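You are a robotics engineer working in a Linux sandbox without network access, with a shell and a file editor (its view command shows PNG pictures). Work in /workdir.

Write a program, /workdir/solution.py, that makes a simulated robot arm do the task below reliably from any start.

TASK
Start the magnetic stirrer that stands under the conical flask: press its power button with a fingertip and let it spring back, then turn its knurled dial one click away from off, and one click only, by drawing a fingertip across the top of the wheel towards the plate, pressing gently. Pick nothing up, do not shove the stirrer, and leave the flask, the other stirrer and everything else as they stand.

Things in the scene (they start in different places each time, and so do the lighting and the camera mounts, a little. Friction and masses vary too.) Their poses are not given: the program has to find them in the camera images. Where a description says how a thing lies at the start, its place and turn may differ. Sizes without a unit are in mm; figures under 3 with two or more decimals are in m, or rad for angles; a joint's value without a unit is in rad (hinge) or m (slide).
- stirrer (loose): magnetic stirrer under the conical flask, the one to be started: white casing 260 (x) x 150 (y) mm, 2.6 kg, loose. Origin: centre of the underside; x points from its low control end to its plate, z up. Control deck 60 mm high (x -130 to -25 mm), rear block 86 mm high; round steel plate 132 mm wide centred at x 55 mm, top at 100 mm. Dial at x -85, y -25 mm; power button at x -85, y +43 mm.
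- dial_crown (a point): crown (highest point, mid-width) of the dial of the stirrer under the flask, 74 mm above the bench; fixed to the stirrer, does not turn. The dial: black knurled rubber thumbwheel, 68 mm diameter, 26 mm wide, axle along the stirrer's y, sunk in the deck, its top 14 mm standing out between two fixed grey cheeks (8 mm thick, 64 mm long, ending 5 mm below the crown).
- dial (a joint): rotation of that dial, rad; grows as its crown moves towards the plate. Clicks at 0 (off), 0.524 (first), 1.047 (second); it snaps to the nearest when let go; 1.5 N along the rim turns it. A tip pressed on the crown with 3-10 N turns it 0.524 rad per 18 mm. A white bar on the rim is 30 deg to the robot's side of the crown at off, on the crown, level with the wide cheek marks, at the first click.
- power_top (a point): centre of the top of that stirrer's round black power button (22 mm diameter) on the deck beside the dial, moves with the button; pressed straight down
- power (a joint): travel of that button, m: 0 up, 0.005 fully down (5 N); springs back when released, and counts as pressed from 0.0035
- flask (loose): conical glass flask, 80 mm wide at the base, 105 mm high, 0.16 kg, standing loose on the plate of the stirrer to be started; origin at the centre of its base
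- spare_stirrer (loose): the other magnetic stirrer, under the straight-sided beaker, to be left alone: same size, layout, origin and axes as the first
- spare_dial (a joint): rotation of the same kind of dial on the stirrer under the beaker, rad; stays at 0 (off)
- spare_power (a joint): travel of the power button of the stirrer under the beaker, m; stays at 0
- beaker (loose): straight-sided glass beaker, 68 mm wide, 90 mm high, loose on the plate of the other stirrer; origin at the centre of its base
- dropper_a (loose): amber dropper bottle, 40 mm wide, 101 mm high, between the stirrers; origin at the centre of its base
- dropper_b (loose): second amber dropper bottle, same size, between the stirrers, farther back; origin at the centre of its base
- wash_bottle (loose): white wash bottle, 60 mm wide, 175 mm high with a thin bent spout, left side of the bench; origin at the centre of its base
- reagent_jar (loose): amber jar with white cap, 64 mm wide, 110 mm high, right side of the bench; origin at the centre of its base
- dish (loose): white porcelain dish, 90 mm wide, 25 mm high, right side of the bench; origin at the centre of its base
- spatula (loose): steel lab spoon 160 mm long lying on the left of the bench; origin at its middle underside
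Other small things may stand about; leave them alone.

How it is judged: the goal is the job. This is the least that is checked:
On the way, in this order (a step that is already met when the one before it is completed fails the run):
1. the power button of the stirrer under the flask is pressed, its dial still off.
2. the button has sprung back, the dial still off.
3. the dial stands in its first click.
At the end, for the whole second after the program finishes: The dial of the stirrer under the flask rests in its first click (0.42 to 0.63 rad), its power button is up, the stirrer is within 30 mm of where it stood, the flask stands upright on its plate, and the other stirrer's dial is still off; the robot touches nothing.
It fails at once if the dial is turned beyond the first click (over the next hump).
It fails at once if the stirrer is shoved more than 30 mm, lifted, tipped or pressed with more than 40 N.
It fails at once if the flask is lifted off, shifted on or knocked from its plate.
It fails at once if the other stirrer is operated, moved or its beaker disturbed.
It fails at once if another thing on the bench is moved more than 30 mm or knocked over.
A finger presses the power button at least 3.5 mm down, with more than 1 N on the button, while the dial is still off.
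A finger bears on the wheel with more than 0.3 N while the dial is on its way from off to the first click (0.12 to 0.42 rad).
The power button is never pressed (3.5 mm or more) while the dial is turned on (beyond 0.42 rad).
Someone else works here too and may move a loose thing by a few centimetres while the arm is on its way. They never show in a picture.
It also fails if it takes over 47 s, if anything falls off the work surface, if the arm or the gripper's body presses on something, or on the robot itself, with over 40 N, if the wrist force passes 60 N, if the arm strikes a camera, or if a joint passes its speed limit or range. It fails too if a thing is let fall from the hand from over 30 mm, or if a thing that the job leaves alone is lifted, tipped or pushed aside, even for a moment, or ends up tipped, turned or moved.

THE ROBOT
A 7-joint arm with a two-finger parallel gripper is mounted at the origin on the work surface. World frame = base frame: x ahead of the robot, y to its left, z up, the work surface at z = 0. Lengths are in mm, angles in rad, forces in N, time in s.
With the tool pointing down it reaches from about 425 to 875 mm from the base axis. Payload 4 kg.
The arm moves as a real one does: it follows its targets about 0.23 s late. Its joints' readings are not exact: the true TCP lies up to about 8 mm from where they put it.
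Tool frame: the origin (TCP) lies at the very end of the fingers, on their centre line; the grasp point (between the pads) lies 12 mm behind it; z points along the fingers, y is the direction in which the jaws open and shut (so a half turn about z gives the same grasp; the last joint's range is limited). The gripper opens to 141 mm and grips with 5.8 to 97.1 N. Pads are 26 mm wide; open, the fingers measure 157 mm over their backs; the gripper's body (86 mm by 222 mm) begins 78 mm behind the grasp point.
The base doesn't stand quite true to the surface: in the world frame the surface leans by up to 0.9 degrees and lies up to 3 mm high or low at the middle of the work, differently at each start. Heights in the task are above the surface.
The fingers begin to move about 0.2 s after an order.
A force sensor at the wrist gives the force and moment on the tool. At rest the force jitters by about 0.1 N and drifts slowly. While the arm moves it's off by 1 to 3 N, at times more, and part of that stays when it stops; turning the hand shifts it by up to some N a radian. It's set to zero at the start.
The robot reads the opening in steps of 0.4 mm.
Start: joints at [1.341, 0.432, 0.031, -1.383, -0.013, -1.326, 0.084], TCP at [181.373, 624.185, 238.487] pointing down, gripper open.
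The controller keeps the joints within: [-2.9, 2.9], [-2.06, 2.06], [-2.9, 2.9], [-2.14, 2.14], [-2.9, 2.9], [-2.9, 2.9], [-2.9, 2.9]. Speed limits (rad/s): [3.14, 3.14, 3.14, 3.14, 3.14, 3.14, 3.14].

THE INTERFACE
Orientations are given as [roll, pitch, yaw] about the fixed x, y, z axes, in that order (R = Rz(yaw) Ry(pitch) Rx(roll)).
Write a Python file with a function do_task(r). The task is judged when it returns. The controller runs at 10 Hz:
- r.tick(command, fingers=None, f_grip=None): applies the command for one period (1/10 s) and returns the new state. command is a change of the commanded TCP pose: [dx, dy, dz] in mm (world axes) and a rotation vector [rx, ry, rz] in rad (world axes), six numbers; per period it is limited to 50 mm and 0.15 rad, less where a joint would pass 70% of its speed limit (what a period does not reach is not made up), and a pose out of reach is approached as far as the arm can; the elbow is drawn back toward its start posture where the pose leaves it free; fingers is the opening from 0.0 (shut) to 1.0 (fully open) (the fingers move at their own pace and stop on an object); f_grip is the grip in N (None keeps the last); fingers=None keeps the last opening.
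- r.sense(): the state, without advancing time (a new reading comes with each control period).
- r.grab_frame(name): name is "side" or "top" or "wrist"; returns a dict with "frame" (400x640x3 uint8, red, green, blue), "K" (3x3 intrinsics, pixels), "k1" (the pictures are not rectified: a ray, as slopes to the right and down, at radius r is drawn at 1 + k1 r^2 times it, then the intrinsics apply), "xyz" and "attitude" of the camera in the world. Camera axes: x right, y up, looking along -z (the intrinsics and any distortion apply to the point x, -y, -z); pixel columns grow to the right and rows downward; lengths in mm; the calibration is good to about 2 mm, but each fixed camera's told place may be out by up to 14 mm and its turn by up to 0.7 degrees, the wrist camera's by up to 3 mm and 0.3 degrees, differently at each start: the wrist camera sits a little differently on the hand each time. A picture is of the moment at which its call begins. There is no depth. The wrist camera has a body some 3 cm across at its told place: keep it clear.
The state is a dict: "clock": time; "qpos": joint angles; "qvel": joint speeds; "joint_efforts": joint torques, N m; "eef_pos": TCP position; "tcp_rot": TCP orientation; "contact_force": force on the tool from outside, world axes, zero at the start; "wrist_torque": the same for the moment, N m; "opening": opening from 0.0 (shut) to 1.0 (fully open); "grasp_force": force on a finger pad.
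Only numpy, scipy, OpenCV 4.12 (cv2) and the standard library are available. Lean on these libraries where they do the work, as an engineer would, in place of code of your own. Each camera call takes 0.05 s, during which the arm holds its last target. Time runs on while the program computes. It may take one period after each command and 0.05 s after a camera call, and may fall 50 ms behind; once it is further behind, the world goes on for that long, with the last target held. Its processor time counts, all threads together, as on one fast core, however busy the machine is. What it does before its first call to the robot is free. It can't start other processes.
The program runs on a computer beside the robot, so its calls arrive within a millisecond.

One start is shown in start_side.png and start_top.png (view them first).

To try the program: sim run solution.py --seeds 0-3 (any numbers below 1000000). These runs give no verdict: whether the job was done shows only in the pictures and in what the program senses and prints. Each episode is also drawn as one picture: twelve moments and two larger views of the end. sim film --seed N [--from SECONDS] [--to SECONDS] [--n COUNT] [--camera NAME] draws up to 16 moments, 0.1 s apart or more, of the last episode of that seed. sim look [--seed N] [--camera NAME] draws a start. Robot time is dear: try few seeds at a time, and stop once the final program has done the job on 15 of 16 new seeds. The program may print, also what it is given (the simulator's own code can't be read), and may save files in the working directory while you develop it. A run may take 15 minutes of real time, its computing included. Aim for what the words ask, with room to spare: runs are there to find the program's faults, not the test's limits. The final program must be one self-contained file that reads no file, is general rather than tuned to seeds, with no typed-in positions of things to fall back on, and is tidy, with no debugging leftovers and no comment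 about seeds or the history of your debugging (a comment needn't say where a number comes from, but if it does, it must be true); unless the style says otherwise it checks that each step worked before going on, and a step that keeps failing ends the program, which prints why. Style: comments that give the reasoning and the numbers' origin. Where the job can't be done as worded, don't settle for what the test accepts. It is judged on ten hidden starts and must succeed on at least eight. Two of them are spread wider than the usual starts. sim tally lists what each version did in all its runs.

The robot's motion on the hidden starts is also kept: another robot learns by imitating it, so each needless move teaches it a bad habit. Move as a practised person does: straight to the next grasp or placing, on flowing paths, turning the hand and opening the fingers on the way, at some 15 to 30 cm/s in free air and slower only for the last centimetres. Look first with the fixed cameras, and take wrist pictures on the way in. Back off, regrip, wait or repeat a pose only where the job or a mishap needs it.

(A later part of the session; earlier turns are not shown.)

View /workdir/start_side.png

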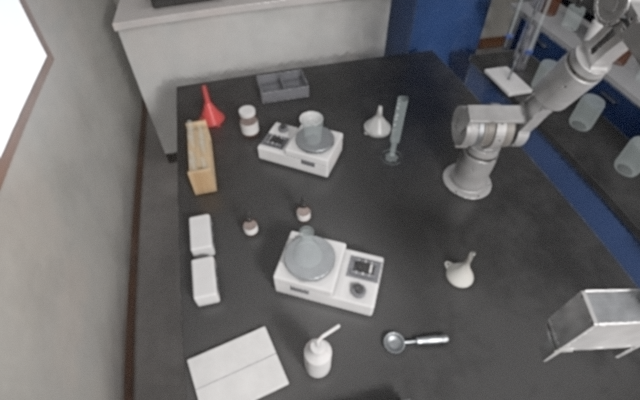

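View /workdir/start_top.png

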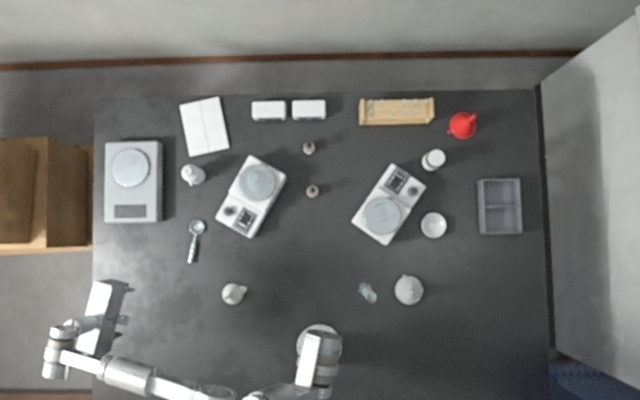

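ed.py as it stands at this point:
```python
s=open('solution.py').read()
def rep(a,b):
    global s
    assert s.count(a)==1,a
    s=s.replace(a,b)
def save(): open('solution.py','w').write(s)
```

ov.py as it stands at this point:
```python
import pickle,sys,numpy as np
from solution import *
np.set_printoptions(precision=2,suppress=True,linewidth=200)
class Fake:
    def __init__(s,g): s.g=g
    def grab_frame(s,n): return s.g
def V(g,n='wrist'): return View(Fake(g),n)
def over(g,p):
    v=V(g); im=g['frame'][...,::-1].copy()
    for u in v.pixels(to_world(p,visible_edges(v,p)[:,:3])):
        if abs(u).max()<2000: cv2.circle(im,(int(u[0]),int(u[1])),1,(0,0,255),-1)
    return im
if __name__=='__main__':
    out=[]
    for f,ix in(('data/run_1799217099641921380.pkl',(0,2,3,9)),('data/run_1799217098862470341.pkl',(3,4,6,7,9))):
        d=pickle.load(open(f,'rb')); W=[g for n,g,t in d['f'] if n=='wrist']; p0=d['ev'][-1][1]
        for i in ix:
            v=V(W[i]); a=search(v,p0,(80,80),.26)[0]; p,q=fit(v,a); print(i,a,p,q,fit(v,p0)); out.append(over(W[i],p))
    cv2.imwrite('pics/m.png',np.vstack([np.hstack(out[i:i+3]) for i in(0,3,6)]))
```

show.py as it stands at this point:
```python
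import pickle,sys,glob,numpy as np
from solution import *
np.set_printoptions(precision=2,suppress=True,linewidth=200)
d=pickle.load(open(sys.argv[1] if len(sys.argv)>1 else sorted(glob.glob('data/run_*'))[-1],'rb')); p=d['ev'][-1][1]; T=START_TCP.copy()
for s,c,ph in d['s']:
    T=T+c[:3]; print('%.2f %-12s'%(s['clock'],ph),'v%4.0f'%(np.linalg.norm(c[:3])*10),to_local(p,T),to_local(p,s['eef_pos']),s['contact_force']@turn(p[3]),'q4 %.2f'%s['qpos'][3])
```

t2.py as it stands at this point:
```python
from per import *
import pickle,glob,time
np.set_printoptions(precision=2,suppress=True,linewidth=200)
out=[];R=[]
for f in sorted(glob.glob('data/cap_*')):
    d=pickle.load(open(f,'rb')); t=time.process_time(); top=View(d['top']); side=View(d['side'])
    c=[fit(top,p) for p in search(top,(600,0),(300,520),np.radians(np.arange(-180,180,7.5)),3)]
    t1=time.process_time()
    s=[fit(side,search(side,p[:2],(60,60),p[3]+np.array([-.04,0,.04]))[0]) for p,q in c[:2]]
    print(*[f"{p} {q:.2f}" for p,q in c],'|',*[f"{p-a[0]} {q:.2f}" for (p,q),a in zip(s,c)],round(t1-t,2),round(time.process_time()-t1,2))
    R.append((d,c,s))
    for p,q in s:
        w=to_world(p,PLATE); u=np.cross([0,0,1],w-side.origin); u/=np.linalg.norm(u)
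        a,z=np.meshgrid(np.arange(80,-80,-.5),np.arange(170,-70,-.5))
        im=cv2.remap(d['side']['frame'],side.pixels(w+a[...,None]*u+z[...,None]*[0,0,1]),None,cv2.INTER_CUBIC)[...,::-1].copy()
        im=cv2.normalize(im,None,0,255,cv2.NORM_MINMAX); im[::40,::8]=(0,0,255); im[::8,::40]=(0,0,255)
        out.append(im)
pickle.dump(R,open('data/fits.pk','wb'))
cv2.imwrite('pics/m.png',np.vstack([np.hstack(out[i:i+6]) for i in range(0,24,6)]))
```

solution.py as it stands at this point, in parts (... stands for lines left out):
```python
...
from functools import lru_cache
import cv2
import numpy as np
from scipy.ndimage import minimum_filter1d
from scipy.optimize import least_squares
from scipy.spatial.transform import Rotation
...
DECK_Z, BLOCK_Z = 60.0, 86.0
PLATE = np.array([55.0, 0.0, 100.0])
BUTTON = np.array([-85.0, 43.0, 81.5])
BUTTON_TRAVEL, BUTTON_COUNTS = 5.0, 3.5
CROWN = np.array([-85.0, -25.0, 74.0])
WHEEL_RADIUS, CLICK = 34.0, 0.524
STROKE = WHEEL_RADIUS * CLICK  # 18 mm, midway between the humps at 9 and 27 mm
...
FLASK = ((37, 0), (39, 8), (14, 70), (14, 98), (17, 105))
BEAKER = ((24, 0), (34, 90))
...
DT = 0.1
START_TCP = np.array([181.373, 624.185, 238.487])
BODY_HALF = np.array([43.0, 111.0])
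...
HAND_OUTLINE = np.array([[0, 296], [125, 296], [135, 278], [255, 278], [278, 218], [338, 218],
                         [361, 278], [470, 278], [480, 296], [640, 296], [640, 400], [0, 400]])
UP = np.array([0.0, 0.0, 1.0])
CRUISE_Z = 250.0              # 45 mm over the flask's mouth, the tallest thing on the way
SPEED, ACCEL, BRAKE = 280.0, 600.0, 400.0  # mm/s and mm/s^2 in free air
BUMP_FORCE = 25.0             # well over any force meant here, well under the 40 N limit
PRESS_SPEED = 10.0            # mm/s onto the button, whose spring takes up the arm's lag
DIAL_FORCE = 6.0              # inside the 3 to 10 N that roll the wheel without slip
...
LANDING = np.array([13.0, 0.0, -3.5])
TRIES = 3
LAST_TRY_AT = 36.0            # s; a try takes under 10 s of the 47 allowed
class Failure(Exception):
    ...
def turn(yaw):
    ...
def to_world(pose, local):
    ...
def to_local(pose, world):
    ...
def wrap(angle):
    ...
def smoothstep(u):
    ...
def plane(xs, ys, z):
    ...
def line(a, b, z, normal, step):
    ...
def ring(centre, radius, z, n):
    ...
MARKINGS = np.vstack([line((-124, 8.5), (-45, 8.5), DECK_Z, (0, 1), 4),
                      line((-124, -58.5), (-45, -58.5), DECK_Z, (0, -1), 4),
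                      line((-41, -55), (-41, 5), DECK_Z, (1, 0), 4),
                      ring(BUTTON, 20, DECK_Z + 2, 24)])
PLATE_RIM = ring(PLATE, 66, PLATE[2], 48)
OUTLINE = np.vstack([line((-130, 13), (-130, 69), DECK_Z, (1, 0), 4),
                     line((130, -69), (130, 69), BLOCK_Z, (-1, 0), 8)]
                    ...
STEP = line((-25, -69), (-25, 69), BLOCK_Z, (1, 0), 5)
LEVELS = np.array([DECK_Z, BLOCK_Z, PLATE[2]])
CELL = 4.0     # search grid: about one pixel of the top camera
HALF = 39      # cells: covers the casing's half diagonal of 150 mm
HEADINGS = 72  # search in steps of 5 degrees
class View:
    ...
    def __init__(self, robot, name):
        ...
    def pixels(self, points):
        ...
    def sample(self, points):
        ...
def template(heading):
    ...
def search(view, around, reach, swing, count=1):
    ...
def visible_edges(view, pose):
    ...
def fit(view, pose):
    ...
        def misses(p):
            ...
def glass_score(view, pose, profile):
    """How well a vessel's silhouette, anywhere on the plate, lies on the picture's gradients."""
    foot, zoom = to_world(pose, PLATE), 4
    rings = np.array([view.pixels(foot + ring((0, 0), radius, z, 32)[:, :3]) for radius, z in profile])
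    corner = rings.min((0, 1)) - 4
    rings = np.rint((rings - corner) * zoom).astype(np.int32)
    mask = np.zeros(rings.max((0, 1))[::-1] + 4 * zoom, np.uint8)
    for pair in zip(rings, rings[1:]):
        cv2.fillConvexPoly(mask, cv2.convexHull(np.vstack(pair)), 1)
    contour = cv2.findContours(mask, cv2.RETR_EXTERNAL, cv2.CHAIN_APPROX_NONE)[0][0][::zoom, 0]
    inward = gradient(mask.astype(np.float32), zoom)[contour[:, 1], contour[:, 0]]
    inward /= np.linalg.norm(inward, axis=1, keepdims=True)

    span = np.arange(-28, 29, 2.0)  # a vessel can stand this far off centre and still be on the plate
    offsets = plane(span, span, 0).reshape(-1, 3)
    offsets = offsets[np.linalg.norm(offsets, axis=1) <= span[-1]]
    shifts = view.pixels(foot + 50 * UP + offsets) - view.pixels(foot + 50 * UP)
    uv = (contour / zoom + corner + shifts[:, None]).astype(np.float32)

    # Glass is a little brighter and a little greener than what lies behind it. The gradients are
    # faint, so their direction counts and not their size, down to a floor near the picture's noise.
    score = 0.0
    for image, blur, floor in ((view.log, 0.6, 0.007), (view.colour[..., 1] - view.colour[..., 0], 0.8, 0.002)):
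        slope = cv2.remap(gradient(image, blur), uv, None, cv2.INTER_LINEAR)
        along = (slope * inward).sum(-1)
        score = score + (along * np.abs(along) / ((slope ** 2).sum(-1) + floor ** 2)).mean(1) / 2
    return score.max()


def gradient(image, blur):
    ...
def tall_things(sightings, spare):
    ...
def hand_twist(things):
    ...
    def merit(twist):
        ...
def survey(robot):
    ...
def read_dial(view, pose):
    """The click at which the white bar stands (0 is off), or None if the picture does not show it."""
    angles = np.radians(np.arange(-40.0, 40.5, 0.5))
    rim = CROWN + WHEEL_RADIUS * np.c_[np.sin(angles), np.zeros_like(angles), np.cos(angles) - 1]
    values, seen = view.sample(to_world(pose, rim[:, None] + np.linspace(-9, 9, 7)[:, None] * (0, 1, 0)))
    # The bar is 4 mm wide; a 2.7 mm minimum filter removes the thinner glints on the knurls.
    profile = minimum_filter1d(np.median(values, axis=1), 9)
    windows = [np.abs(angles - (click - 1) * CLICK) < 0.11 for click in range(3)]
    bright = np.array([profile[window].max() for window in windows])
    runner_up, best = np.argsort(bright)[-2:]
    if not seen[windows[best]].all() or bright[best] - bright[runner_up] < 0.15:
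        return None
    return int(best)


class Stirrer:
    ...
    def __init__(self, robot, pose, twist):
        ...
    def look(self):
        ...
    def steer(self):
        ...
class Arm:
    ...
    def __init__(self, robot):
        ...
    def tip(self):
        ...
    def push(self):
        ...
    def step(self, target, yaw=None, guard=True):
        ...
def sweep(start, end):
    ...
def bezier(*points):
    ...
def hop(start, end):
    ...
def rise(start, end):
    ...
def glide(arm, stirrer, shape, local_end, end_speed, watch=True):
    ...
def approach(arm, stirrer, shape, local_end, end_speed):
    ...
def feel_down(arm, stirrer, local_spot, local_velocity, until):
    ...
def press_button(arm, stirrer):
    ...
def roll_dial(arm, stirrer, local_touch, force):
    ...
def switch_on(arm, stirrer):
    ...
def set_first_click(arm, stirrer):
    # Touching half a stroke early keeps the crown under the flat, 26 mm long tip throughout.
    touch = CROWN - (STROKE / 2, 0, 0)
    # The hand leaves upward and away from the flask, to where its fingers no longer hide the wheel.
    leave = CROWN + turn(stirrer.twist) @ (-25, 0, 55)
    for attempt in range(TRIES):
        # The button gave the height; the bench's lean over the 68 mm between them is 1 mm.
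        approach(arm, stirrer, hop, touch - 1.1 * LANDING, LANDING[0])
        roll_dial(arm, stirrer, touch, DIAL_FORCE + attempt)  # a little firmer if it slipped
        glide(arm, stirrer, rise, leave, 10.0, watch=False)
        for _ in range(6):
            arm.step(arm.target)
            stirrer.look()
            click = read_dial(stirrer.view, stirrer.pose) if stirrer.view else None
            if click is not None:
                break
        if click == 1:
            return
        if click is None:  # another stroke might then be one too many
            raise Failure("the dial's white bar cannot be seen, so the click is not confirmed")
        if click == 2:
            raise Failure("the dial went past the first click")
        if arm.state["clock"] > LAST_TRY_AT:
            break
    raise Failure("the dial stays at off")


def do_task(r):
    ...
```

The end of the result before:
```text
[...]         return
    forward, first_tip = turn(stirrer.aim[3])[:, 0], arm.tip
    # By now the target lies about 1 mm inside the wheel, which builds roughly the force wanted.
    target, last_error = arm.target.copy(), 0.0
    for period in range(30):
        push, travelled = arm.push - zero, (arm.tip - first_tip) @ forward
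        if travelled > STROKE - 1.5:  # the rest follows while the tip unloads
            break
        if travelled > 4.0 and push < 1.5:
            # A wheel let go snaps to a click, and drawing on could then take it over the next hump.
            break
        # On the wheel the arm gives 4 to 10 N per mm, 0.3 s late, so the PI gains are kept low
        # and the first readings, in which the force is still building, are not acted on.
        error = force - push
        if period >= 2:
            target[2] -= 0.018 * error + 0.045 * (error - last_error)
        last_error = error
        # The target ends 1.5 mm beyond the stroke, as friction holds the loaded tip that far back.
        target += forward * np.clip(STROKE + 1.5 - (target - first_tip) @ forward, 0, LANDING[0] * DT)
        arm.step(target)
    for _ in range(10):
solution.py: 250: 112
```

```bash
cd /workdir; cat solution.py > ex4.py; cat >> ex4.py <<'E'
np.set_printoptions(precision=3,suppress=True,linewidth=200)
def do_task(r):
    arm=Arm(r); b=1.2; u=np.array([np.cos(b),np.sin(b),0])
    def go(P,n,show=False):
        P0=arm.target.copy()
        for i in range(1,n+1):
            arm.step(P0+(P-P0)*i/n,1.2)
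            if show and i%2==0: print(round(arm.target@u,1),round(arm.tip@u,1),round(arm.tip[2],1),arm.state['tcp_rot'],arm.state['qpos'])
    go(440*u+UP*200,12); go(440*u+UP*80,8); go(360*u+UP*80,20,1); go(arm.target,4,1); go(440*u+UP*80,12,1); go(arm.target,6,1)
E
sim run ex4.py --seeds 24
```

```text
seed 24: ran (7.5 s)
  peaks (forces smoothed over 0.04 s; joint_speed as a share of its limit): {'wrist_N': 1.72, 'joint_speed': 0.18}
  printed:
    432.0 439.6 90.4 [ 3.139 -0.008  1.202] [ 1.404  0.217 -0.104 -2.078  0.025 -0.841  0.085]
    424.0 432.9 82.3 [ 3.138 -0.005  1.202] [ 1.419  0.222 -0.119 -2.096  0.03  -0.82   0.082]
    416.0 424.3 78.9 [3.136 0.    1.202] [ 1.444  0.221 -0.143 -2.11   0.036 -0.813  0.078]
    408.0 416.6 79.3 [ 3.136 -0.001  1.202] [ 1.485  0.215 -0.185 -2.121  0.047 -0.809  0.069]
    400.0 408.7 79.9 [ 3.137 -0.002  1.202] [ 1.547  0.213 -0.251 -2.128  0.066 -0.807  0.054]
    392.0 401.4 81.4 [ 3.139 -0.006  1.202] [ 1.627  0.214 -0.336 -2.131  0.093 -0.804  0.032]
    384.0 393.4 81.4 [ 3.14  -0.006  1.202] [ 1.717  0.224 -0.432 -2.133  0.126 -0.803  0.005]
    376.0 385.2 81.2 [ 3.14  -0.006  1.202] [ 1.813  0.239 -0.535 -2.134  0.166 -0.802 -0.027]
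    368.0 377.6 81.0 [ 3.141 -0.006  1.203] [ 1.912  0.26  -0.643 -2.135  0.214 -0.802 -0.066]
    360.0 370.1 80.7 [ 3.141 -0.007  1.204] [ 2.011  0.289 -0.755 -2.135  0.273 -0.804 -0.117]
    360.0 363.4 80.6 [ 3.141 -0.007  1.205] [ 2.09   0.32  -0.848 -2.136  0.329 -0.811 -0.166]
    360.0 361.0 80.5 [ 3.139 -0.005  1.203] [ 2.112  0.331 -0.875 -2.136  0.346 -0.814 -0.18 ]
    373.3 359.6 79.4 [3.137 0.001 1.202] [ 2.112  0.338 -0.878 -2.135  0.352 -0.819 -0.186]
    386.7 371.7 79.8 [ 3.136 -0.003  1.201] [ 2.082  0.356 -0.863 -2.111  0.362 -0.824 -0.2  ]
    400.0 385.5 80.0 [ 3.136 -0.004  1.2  ] [ 2.047  0.377 -0.843 -2.083  0.373 -0.833 -0.216]
    413.3 398.7 80.0 [ 3.137 -0.003  1.201] [ 2.015  0.398 -0.824 -2.054  0.383 -0.844 -0.23 ]
    426.7 412.0 80.1 [ 3.137 -0.003  1.202] [ 1.986  0.418 -0.807 -2.025  0.392 -0.855 -0.242]
    440.0 425.3 80.1 [ 3.137 -0.003  1.202] [ 1.959  0.438 -0.791 -1.996  0.401 -0.866 -0.252]
    440.0 436.6 80.1 [ 3.137 -0.003  1.202] [ 1.937  0.453 -0.778 -1.972  0.405 -0.874 -0.258]
    440.0 439.4 79.9 [ 3.138 -0.003  1.202] [ 1.928  0.455 -0.77  -1.966  0.405 -0.876 -0.257]
    440.0 439.4 79.3 [ 3.137 -0.001  1.202] [ 1.924  0.455 -0.764 -1.966  0.401 -0.876 -0.253]
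seed 24 drawn, picture: /workdir/pics/film_46_24.png
1 run
```

```bash
cd /workdir; python3 - <<'E'
from ed import *
rep("if not seen[windows[best]].all() or","if not seen[np.any(windows, axis=0)].all() or")
rep("@ (-25, 0, 55)","@ (-35, 0, 55)")
rep('''    for image, blur, floor in ((view.log, 0.6, 0.007), (view.colour[..., 1] - view.colour[..., 0], 0.8, 0.002)):
''','''    green = view.colour[..., 1] - view.colour[..., 0]
    for image, blur, floor in ((view.log, 0.6, 0.007), (green, 0.8, 0.002)):
''')
save()
E
cat > t7.py <<'E'
import solution as S, glob
from ov import *
seen=set(); out=[]
for f in sorted(glob.glob('data/run_*')):
    d=pickle.load(open(f,'rb')); top,side=V(d['f'][0][1],'top'),V(d['f'][1][1],'side')
    k=round(top.origin[0],3)
    if k in seen or int(f[9:-4])<int(sys.argv[1]): continue
    seen.add(k); fits=[fit(top,p) for p in search(top,np.array([600.,0,0,0]),(320,560),np.pi,3)]
    p=d['ev'][-1][1]; ab=sorted([a for a,q in fits[:2]],key=lambda a:np.linalg.norm((a-p)[:2])); bs=[fit(side,search(side,a,(60,60),.05)[0]) for a in ab]
    g=[glass_score(side,b,FLASK)-glass_score(side,b,BEAKER) for b,q in bs]
    W=[x for n,x,t in d['f'] if n=='wrist']; qs=[fit(V(w),p)[1] for w in W]
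    print(np.array([q for a,q in fits]),np.array([q for b,q in bs]),'glass',np.array(g),'%.2f'%(g[0]-g[1]),'yaws %.2f %.2f'%(ab[0][3],ab[1][3]),'wrist min %.2f'%min(qs[1:]),'moved %.0f'%np.linalg.norm((d['ev'][0][1]-p)[:2]))
    w=to_world(bs[0][0],PLATE); u=side.pixels(w+[0,0,40]).astype(int)
    a=cv2.normalize(cv2.resize(d['f'][1][1]['frame'][u[1]-35:u[1]+35,u[0]-35:u[0]+35,::-1],(210,210),interpolation=cv2.INTER_CUBIC),None,0,255,cv2.NORM_MINMAX)
    u=V(W[-1]).pixels(to_world(p,CROWN)).astype(int); b=cv2.resize(W[-1]['frame'][max(u[1]-70,0):u[1]+70,u[0]-70:u[0]+70,::-1],(210,210))
    out.append(np.hstack([a,b]))
out+=[out[0]*0]*(-len(out)%4)
cv2.imwrite('pics/m.png',np.vstack([np.hstack(out[i:i+4]) for i in range(0,len(out),4)]))
E
python3 t7.py 0
```

View /workdir/pics/m.png

```text
[0.74 0.74 0.17] [0.81 0.66] glass [ 0.36 -0.45] 0.82 yaws -0.01 -0.79 wrist min 0.85 moved 5
[0.82 0.76 0.16] [0.77 0.6 ] glass [ 0.41 -0.43] 0.84 yaws -0.45 -3.04 wrist min 0.84 moved 3
[0.64 0.7  0.  ] [0.75 0.53] glass [ 0.23 -0.21] 0.44 yaws -0.24 0.92 wrist min 0.71 moved 3
[0.83 0.83 0.14] [0.56 0.8 ] glass [ 0.25 -0.29] 0.54 yaws 0.08 -0.80 wrist min 0.82 moved 1
[0.68 0.82 0.17] [0.62 0.78] glass [ 0.34 -0.39] 0.73 yaws 0.08 -1.47 wrist min 0.00 moved 9
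[0.79 0.8  0.15] [0.64 0.74] glass [ 0.36 -0.24] 0.60 yaws -0.52 -2.02 wrist min 0.79 moved 4
[0.77 0.7  0.  ] [0.66 0.75] glass [ 0.16 -0.37] 0.53 yaws 0.18 0.32 wrist min 0.82 moved 4
[0.83 0.75 0.15] [0.82 0.45] glass [ 0.25 -0.27] 0.51 yaws -0.47 1.74 wrist min 0.80 moved 3
[0.75 0.61 0.34] [0.46 0.61] glass [ 0.35 -0.12] 0.47 yaws 0.35 1.85 wrist min 0.81 moved 2
[0.69 0.67 0.18] [0.72 0.41] glass [ 0.12 -0.34] 0.46 yaws -0.64 -1.84 wrist min 0.80 moved 4
[0.77 0.75 0.  ] [0.81 0.57] glass [ 0.16 -0.43] 0.59 yaws -0.31 -0.92 wrist min 0.78 moved 4
[0.78 0.72 0.  ] [0.64 0.42] glass [ 0.38 -0.33] 0.72 yaws -0.03 -3.08 wrist min 0.88 moved 3
[0.73 0.76 0.19] [0.68 0.65] glass [ 0.28 -0.19] 0.47 yaws 0.21 -3.05 wrist min 0.76 moved 2
[0.77 0.79 0.18] [0.58 0.62] glass [ 0.36 -0.27] 0.63 yaws -0.38 -2.31 wrist min 0.84 moved 4
[0.84 0.64 0.23] [0.78 0.69] glass [ 0.26 -0.34] 0.60 yaws -0.31 2.62 wrist min 0.84 moved 3
[0.71 0.83 0.15] [0.59 0.67] glass [ 0.22 -0.14] 0.36 yaws 0.13 1.42 wrist min 0.82 moved 2
```

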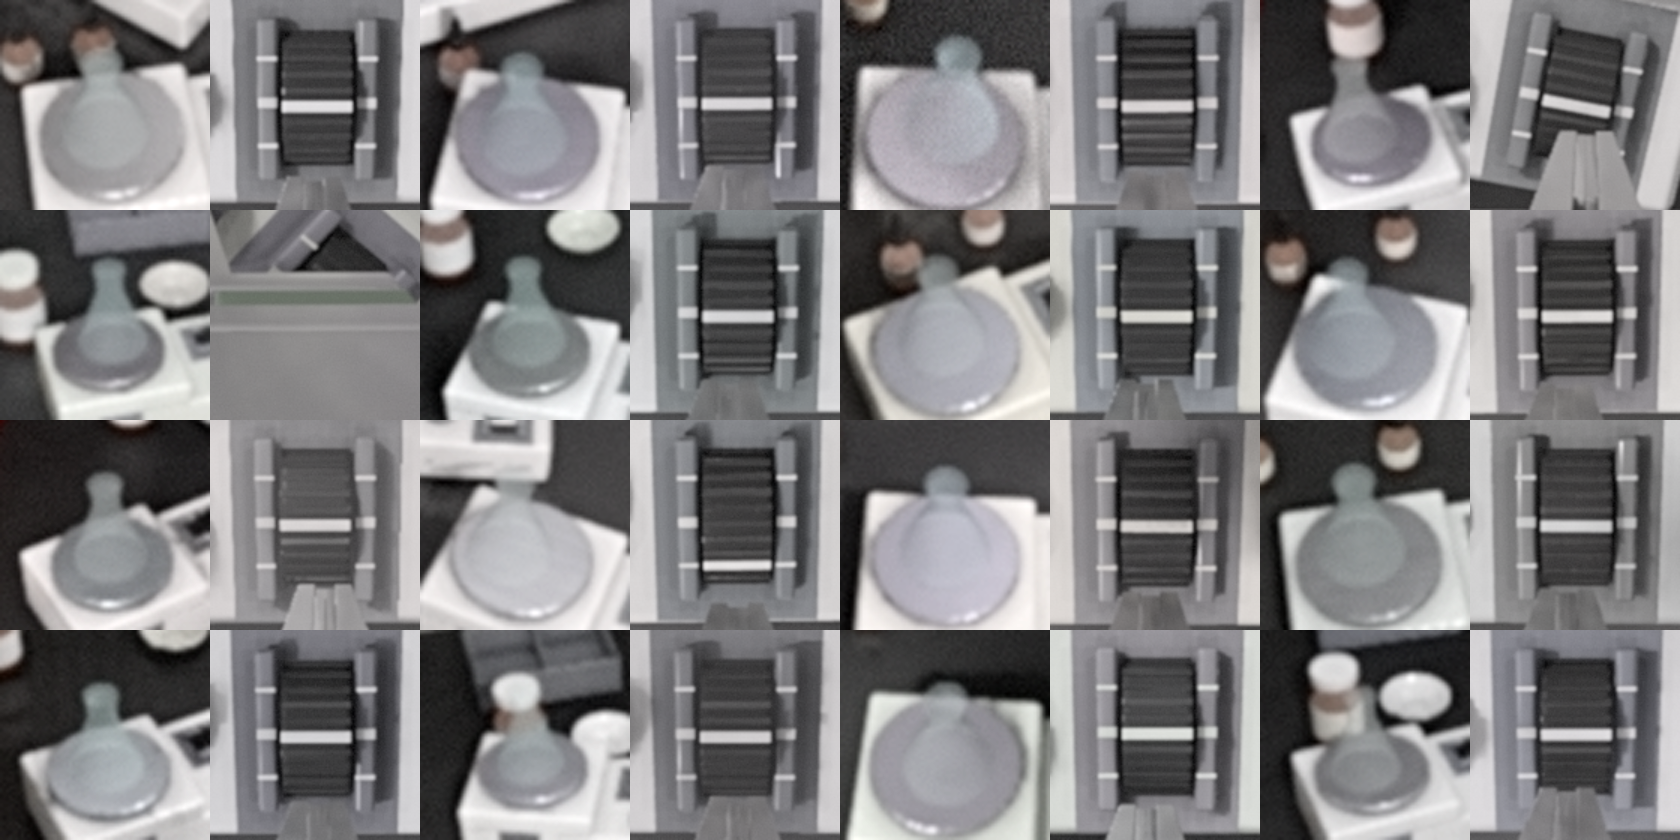

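```bash
cd /workdir; sim run solution.py --seeds 100-107 | tee fin1.txt; cat > fm.py <<'E'
import sys,re,cv2,numpy as np
fs=re.findall(r'picture: (\S+)',open(sys.argv[1]).read()); out=[]
for f in fs:
    im=cv2.imread(f); a=cv2.resize(im[675:1125,:600],(400,300)); s0=cv2.resize(im[55:185,80:210],(300,300),interpolation=cv2.INTER_CUBIC); s1=cv2.resize(im[505:635,980:1110],(300,300),interpolation=cv2.INTER_CUBIC)
    cv2.putText(a,f[-7:-4],(5,20),0,.7,(0,255,255),2); out.append(np.hstack([s0,s1,a]))
cv2.imwrite('pics/m.png',np.vstack([np.hstack(out[i:i+2]) for i in range(0,len(out),2)]))
E
python3 fm.py fin1.txt
```

View /workdir/pics/m.png

```text
seed 100: ran (11.94 s, 0.64 s of it while the program computed)
  peaks (forces smoothed over 0.04 s; joint_speed as a share of its limit): {'wrist_N': 6.51, 'joint_speed': 0.25}
  printed:
    Done: button pressed and released, dial seen in its first click.
seed 101: ran (13.05 s, 0.75 s of it while the program computed)
  peaks (forces smoothed over 0.04 s; joint_speed as a share of its limit): {'wrist_N': 8.33, 'joint_speed': 0.15}
  printed:
    Done: button pressed and released, dial seen in its first click.
seed 102: ran (11.98 s, 0.68 s of it while the program computed)
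  peaks (forces smoothed over 0.04 s; joint_speed as a share of its limit): {'wrist_N': 6.57, 'joint_speed': 0.23}
  printed:
    Done: button pressed and released, dial seen in its first click.
seed 103: ran (12.97 s, 0.68 s of it while the program computed)
  peaks (forces smoothed over 0.04 s; joint_speed as a share of its limit): {'wrist_N': 9.29, 'joint_speed': 0.18}
  printed:
    Done: button pressed and released, dial seen in its first click.
seed 104: ran (11.97 s, 0.52 s of it while the program computed)
  peaks (forces smoothed over 0.04 s; joint_speed as a share of its limit): {'wrist_N': 7.39, 'joint_speed': 0.24}
  printed:
    Done: button pressed and released, dial seen in its first click.
seed 105: ran (11.12 s, 0.32 s of it while the program computed)
  peaks (forces smoothed over 0.04 s; joint_speed as a share of its limit): {'wrist_N': 13.95, 'joint_speed': 0.25}
  printed:
    Done: button pressed and released, dial seen in its first click.
seed 106: ran (12.95 s, 0.25 s of it while the program computed)
  peaks (forces smoothed over 0.04 s; joint_speed as a share of its limit): {'wrist_N': 8.63, 'joint_speed': 0.16}
  printed:
    Done: button pressed and released, dial seen in its first click.
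seed 107: ran (11.77 s, 0.67 s of it while the program computed)
  peaks (forces smoothed over 0.04 s; joint_speed as a share of its limit): {'wrist_N': 7.49, 'joint_speed': 0.21}
  printed:
    Done: button pressed and released, dial seen in its first click.
seed 100 drawn, picture: /workdir/pics/film_54_100.png
seed 101 drawn, picture: /workdir/pics/film_54_101.png
seed 102 drawn, picture: /workdir/pics/film_54_102.png
seed 103 drawn, picture: /workdir/pics/film_54_103.png
seed 104 drawn, picture: /workdir/pics/film_54_104.png
seed 105 drawn, picture: /workdir/pics/film_54_105.png
seed 106 drawn, picture: /workdir/pics/film_54_106.png
seed 107 drawn, picture: /workdir/pics/film_54_107.png
8 run
```

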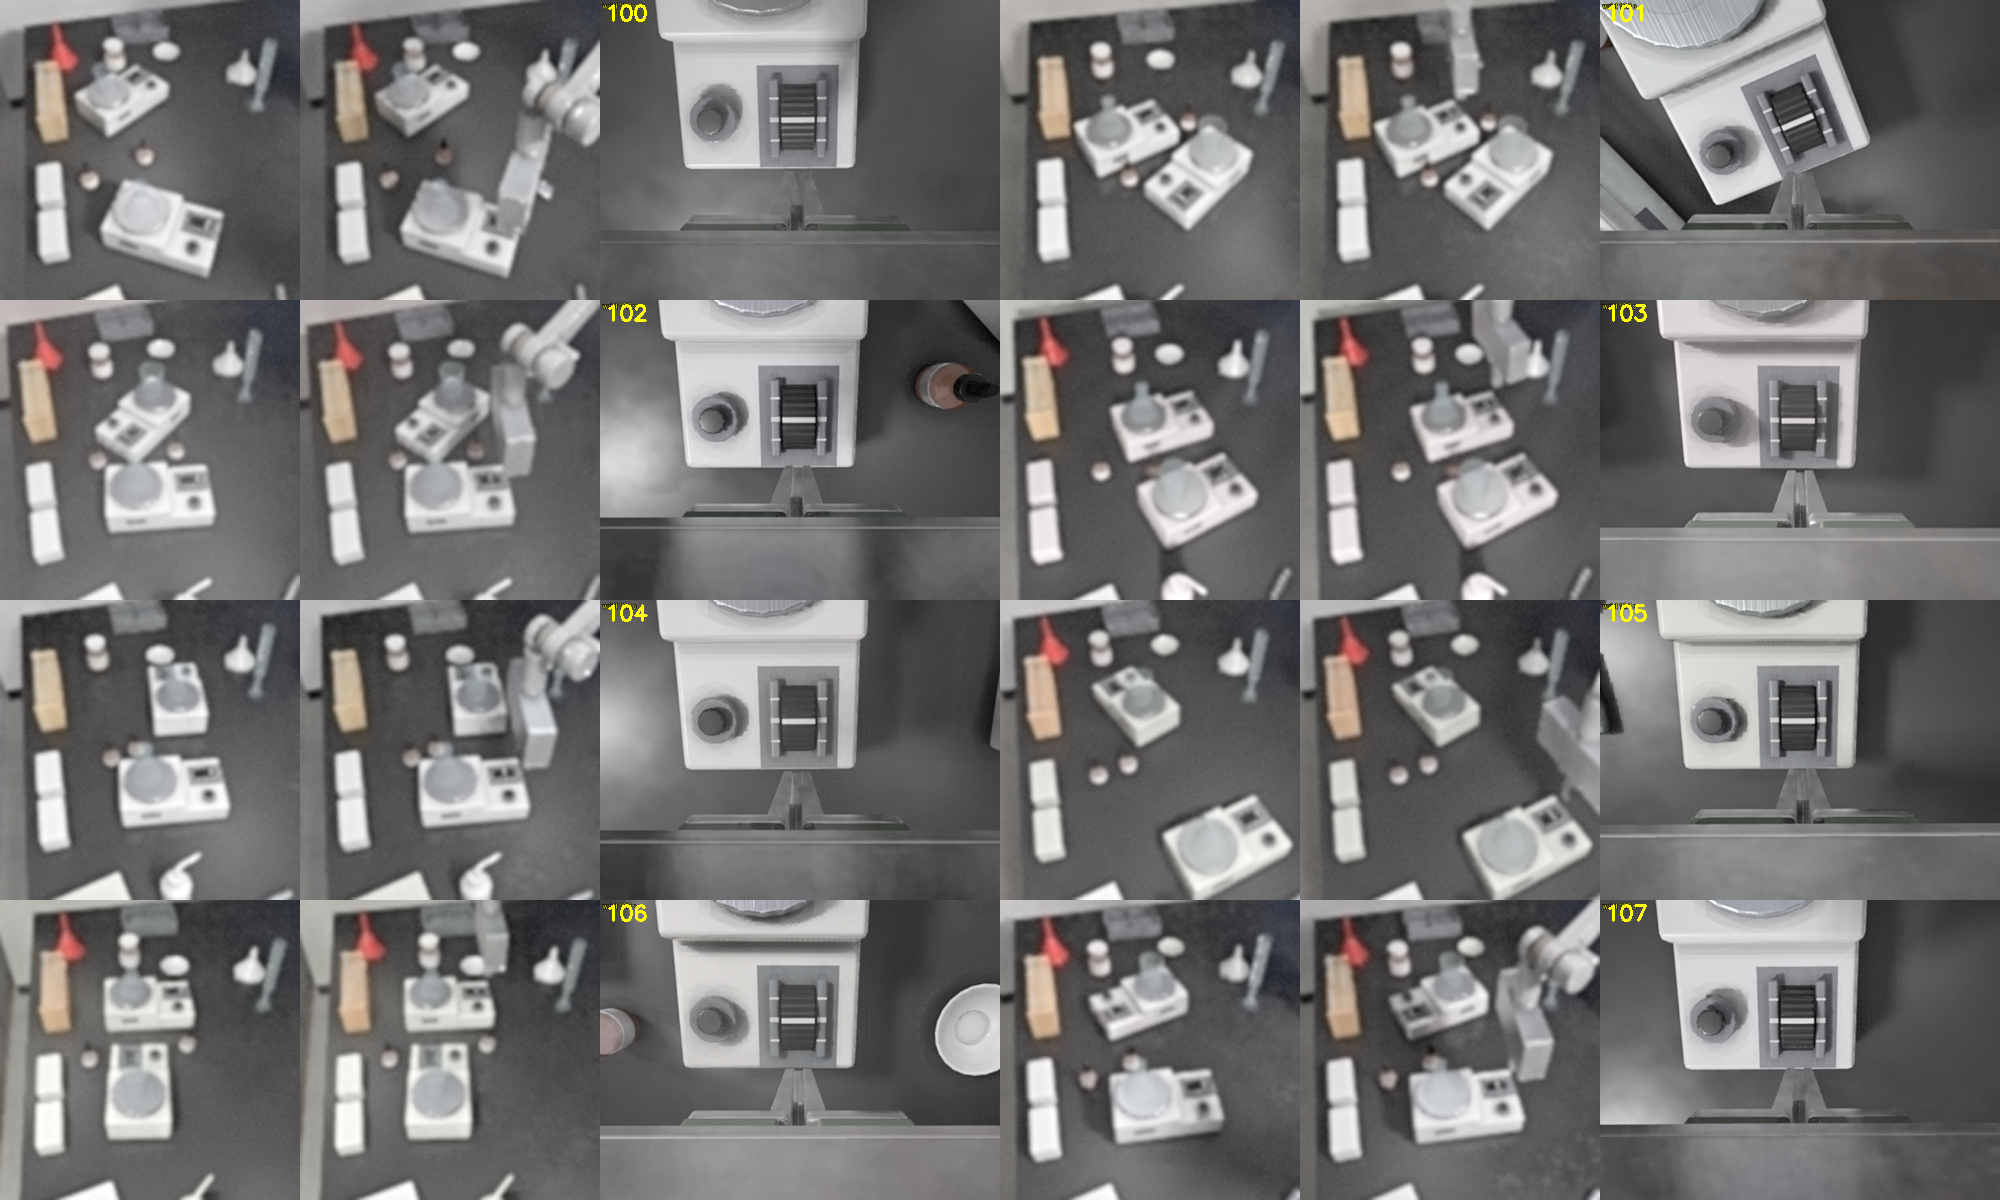

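```bash
cd /workdir; sim run solution.py --seeds 108-115 | tee fin2.txt | grep -v drawn; python3 fm.py fin2.txt; sim tally
```

View /workdir/pics/m.png

```text
seed 108: ran (12.23 s, 1.03 s of it while the program computed)
  peaks (forces smoothed over 0.04 s; joint_speed as a share of its limit): {'wrist_N': 11.73, 'joint_speed': 0.26}
  printed:
    Done: button pressed and released, dial seen in its first click.
seed 109: ran (13.46 s, 0.96 s of it while the program computed)
  peaks (forces smoothed over 0.04 s; joint_speed as a share of its limit): {'wrist_N': 7.15, 'joint_speed': 0.14}
  printed:
    Done: button pressed and released, dial seen in its first click.
seed 110: ran (13.66 s, 0.86 s of it while the program computed)
  peaks (forces smoothed over 0.04 s; joint_speed as a share of its limit): {'wrist_N': 11.72, 'joint_speed': 0.15}
  printed:
    Done: button pressed and released, dial seen in its first click.
seed 111: ran (12.52 s, 1.22 s of it while the program computed)
  peaks (forces smoothed over 0.04 s; joint_speed as a share of its limit): {'wrist_N': 12.85, 'joint_speed': 0.15}
  printed:
    Done: button pressed and released, dial seen in its first click.
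seed 112: ran (12.22 s, 0.92 s of it while the program computed)
  peaks (forces smoothed over 0.04 s; joint_speed as a share of its limit): {'wrist_N': 8.75, 'joint_speed': 0.25}
  printed:
    Done: button pressed and released, dial seen in its first click.
seed 113: ran (12.19 s, 0.49 s of it while the program computed)
  peaks (forces smoothed over 0.04 s; joint_speed as a share of its limit): {'wrist_N': 8.63, 'joint_speed': 0.15}
  printed:
    Done: button pressed and released, dial seen in its first click.
seed 114: ran (14.36 s, 2.06 s of it while the program computed)
  peaks (forces smoothed over 0.04 s; joint_speed as a share of its limit): {'wrist_N': 14.38, 'joint_speed': 0.15}
  printed:
    Done: button pressed and released, dial seen in its first click.
seed 115: ran (13.2 s, 1.0 s of it while the program computed)
  peaks (forces smoothed over 0.04 s; joint_speed as a share of its limit): {'wrist_N': 14.42, 'joint_speed': 0.15}
  printed:
    Done: button pressed and released, dial seen in its first click.
8 run
versions 1-3: 14 runs
version 4, ex3.py: 2 runs, on seeds 1-2; peak wrist force 1 N, highest fall 0 mm, largest shift of a thing to be left alone 0 mm
version 5, dev.py: 1 runs, on seeds 2; peak wrist force 14 N, highest fall 0 mm, largest shift of a thing to be left alone 0 mm
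version 6, dev.py: 4 runs, on seeds 3-6; peak wrist force 12 N, highest fall 0 mm, largest shift of a thing to be left alone 0 mm
version 7, dev.py: 4 runs, on seeds 3,5,7-8; peak wrist force 13 N, highest fall 0 mm, largest shift of a thing to be left alone 0 mm
version 8, dev.py: 4 runs, on seeds 3,5,9-10; peak wrist force 15 N, highest fall 0 mm, largest shift of a thing to be left alone 0 mm
version 9, dev.py: 4 runs, on seeds 0,3,5,9; peak wrist force 16 N, highest fall 0 mm, largest shift of a thing to be left alone 0 mm
version 10, dev.py: 4 runs, on seeds 0,3,5,9; peak wrist force 13 N, highest fall 0 mm, largest shift of a thing to be left alone 0 mm
version 11, fa.py: 1 runs, on seeds 4; peak wrist force 8 N, highest fall 0 mm, largest shift of a thing to be left alone 0 mm
version 12, fb.py: 1 runs, on seeds 10; peak wrist force 8 N, highest fall 0 mm, largest shift of a thing to be left alone 0 mm
version 13, dev.py: 6 runs, on seeds 20-25; peak wrist force 13 N, highest fall 0 mm, largest shift of a thing to be left alone 0 mm
version 14, ex4.py: 1 runs, on seeds 24; peak wrist force 2 N, highest fall 0 mm, largest shift of a thing to be left alone 0 mm
version 15, solution.py as it stands: 16 runs, on seeds 100-115; peak wrist force 14 N, highest fall 0 mm, largest shift of a thing to be left alone 0 mm
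```

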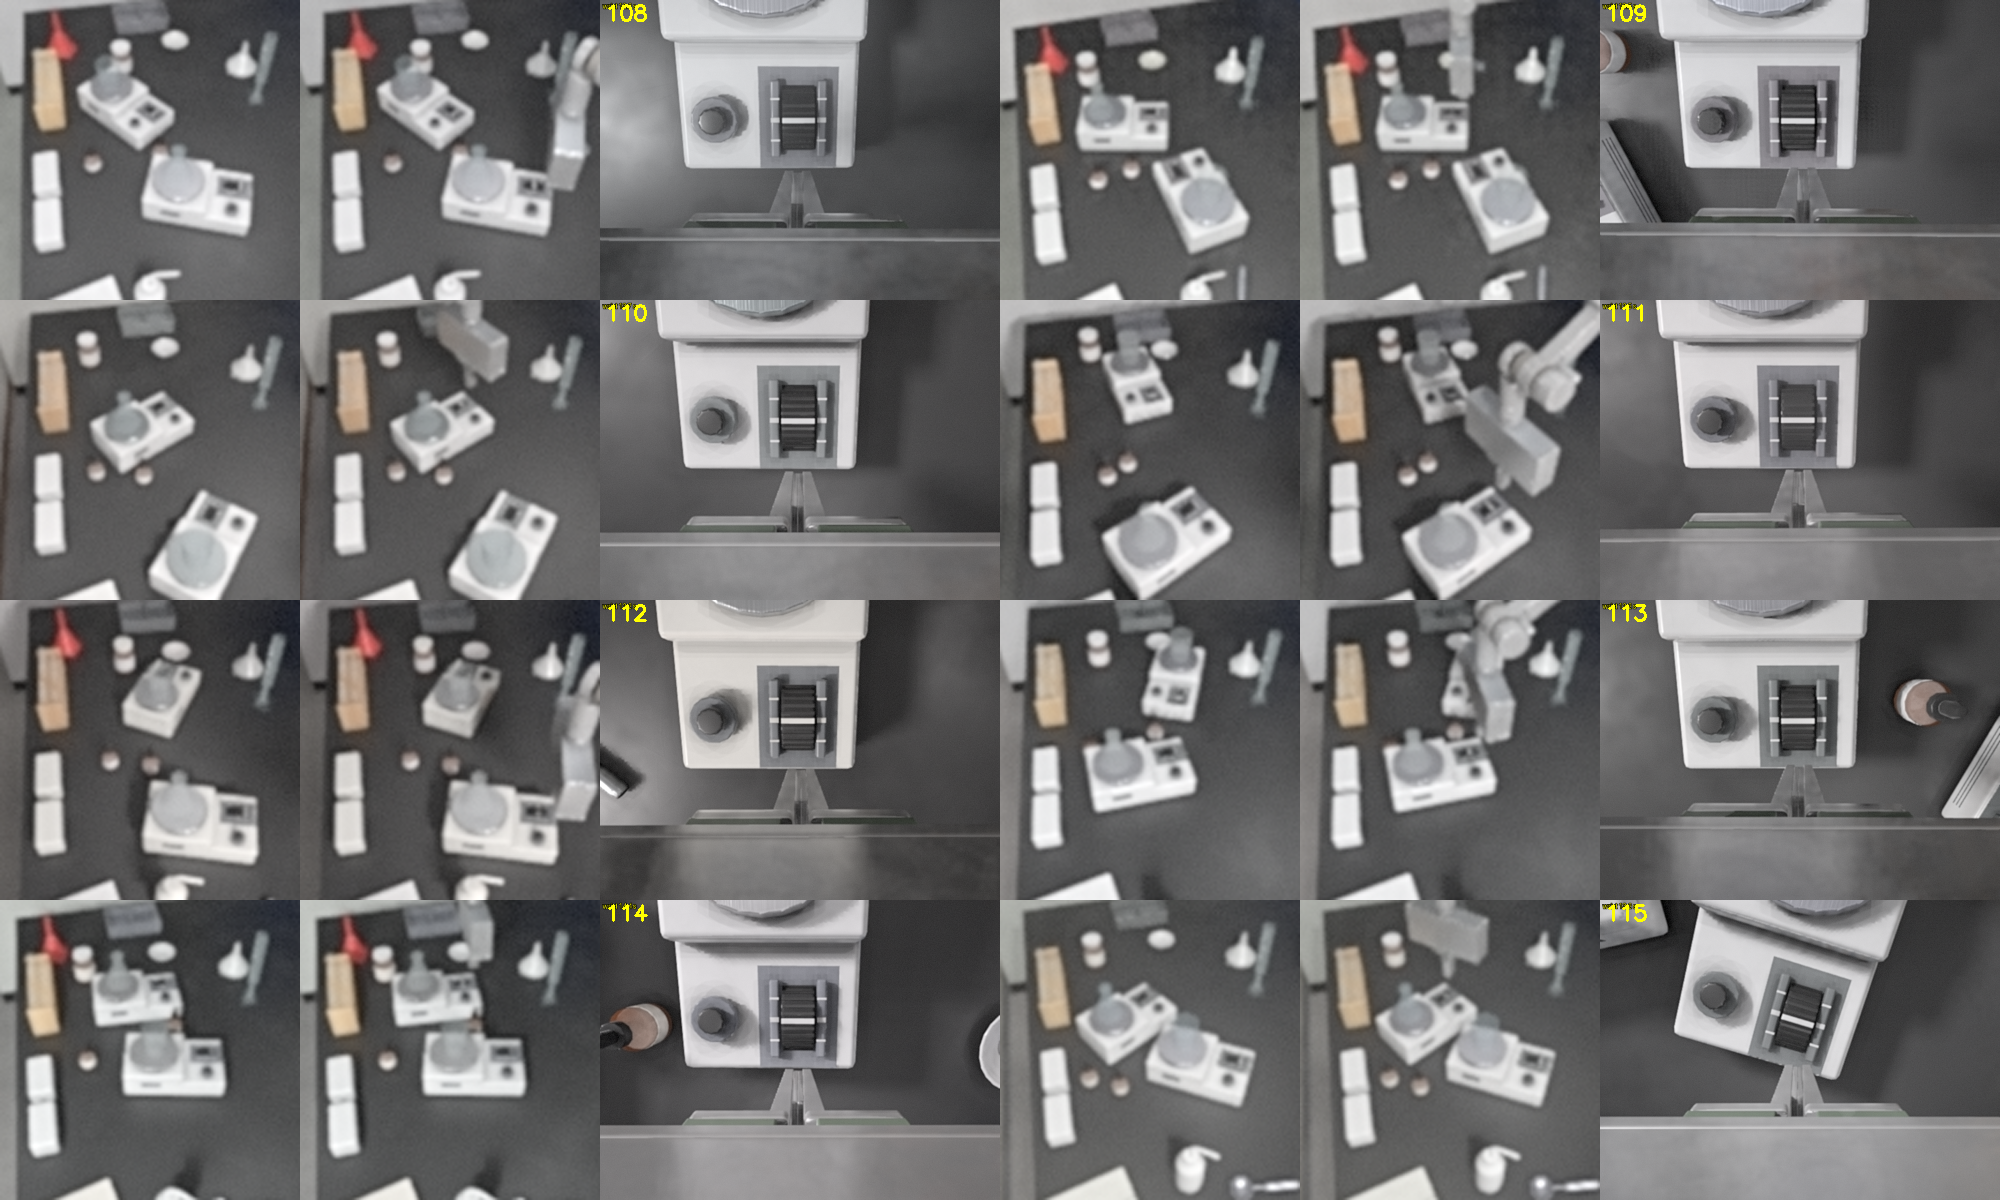

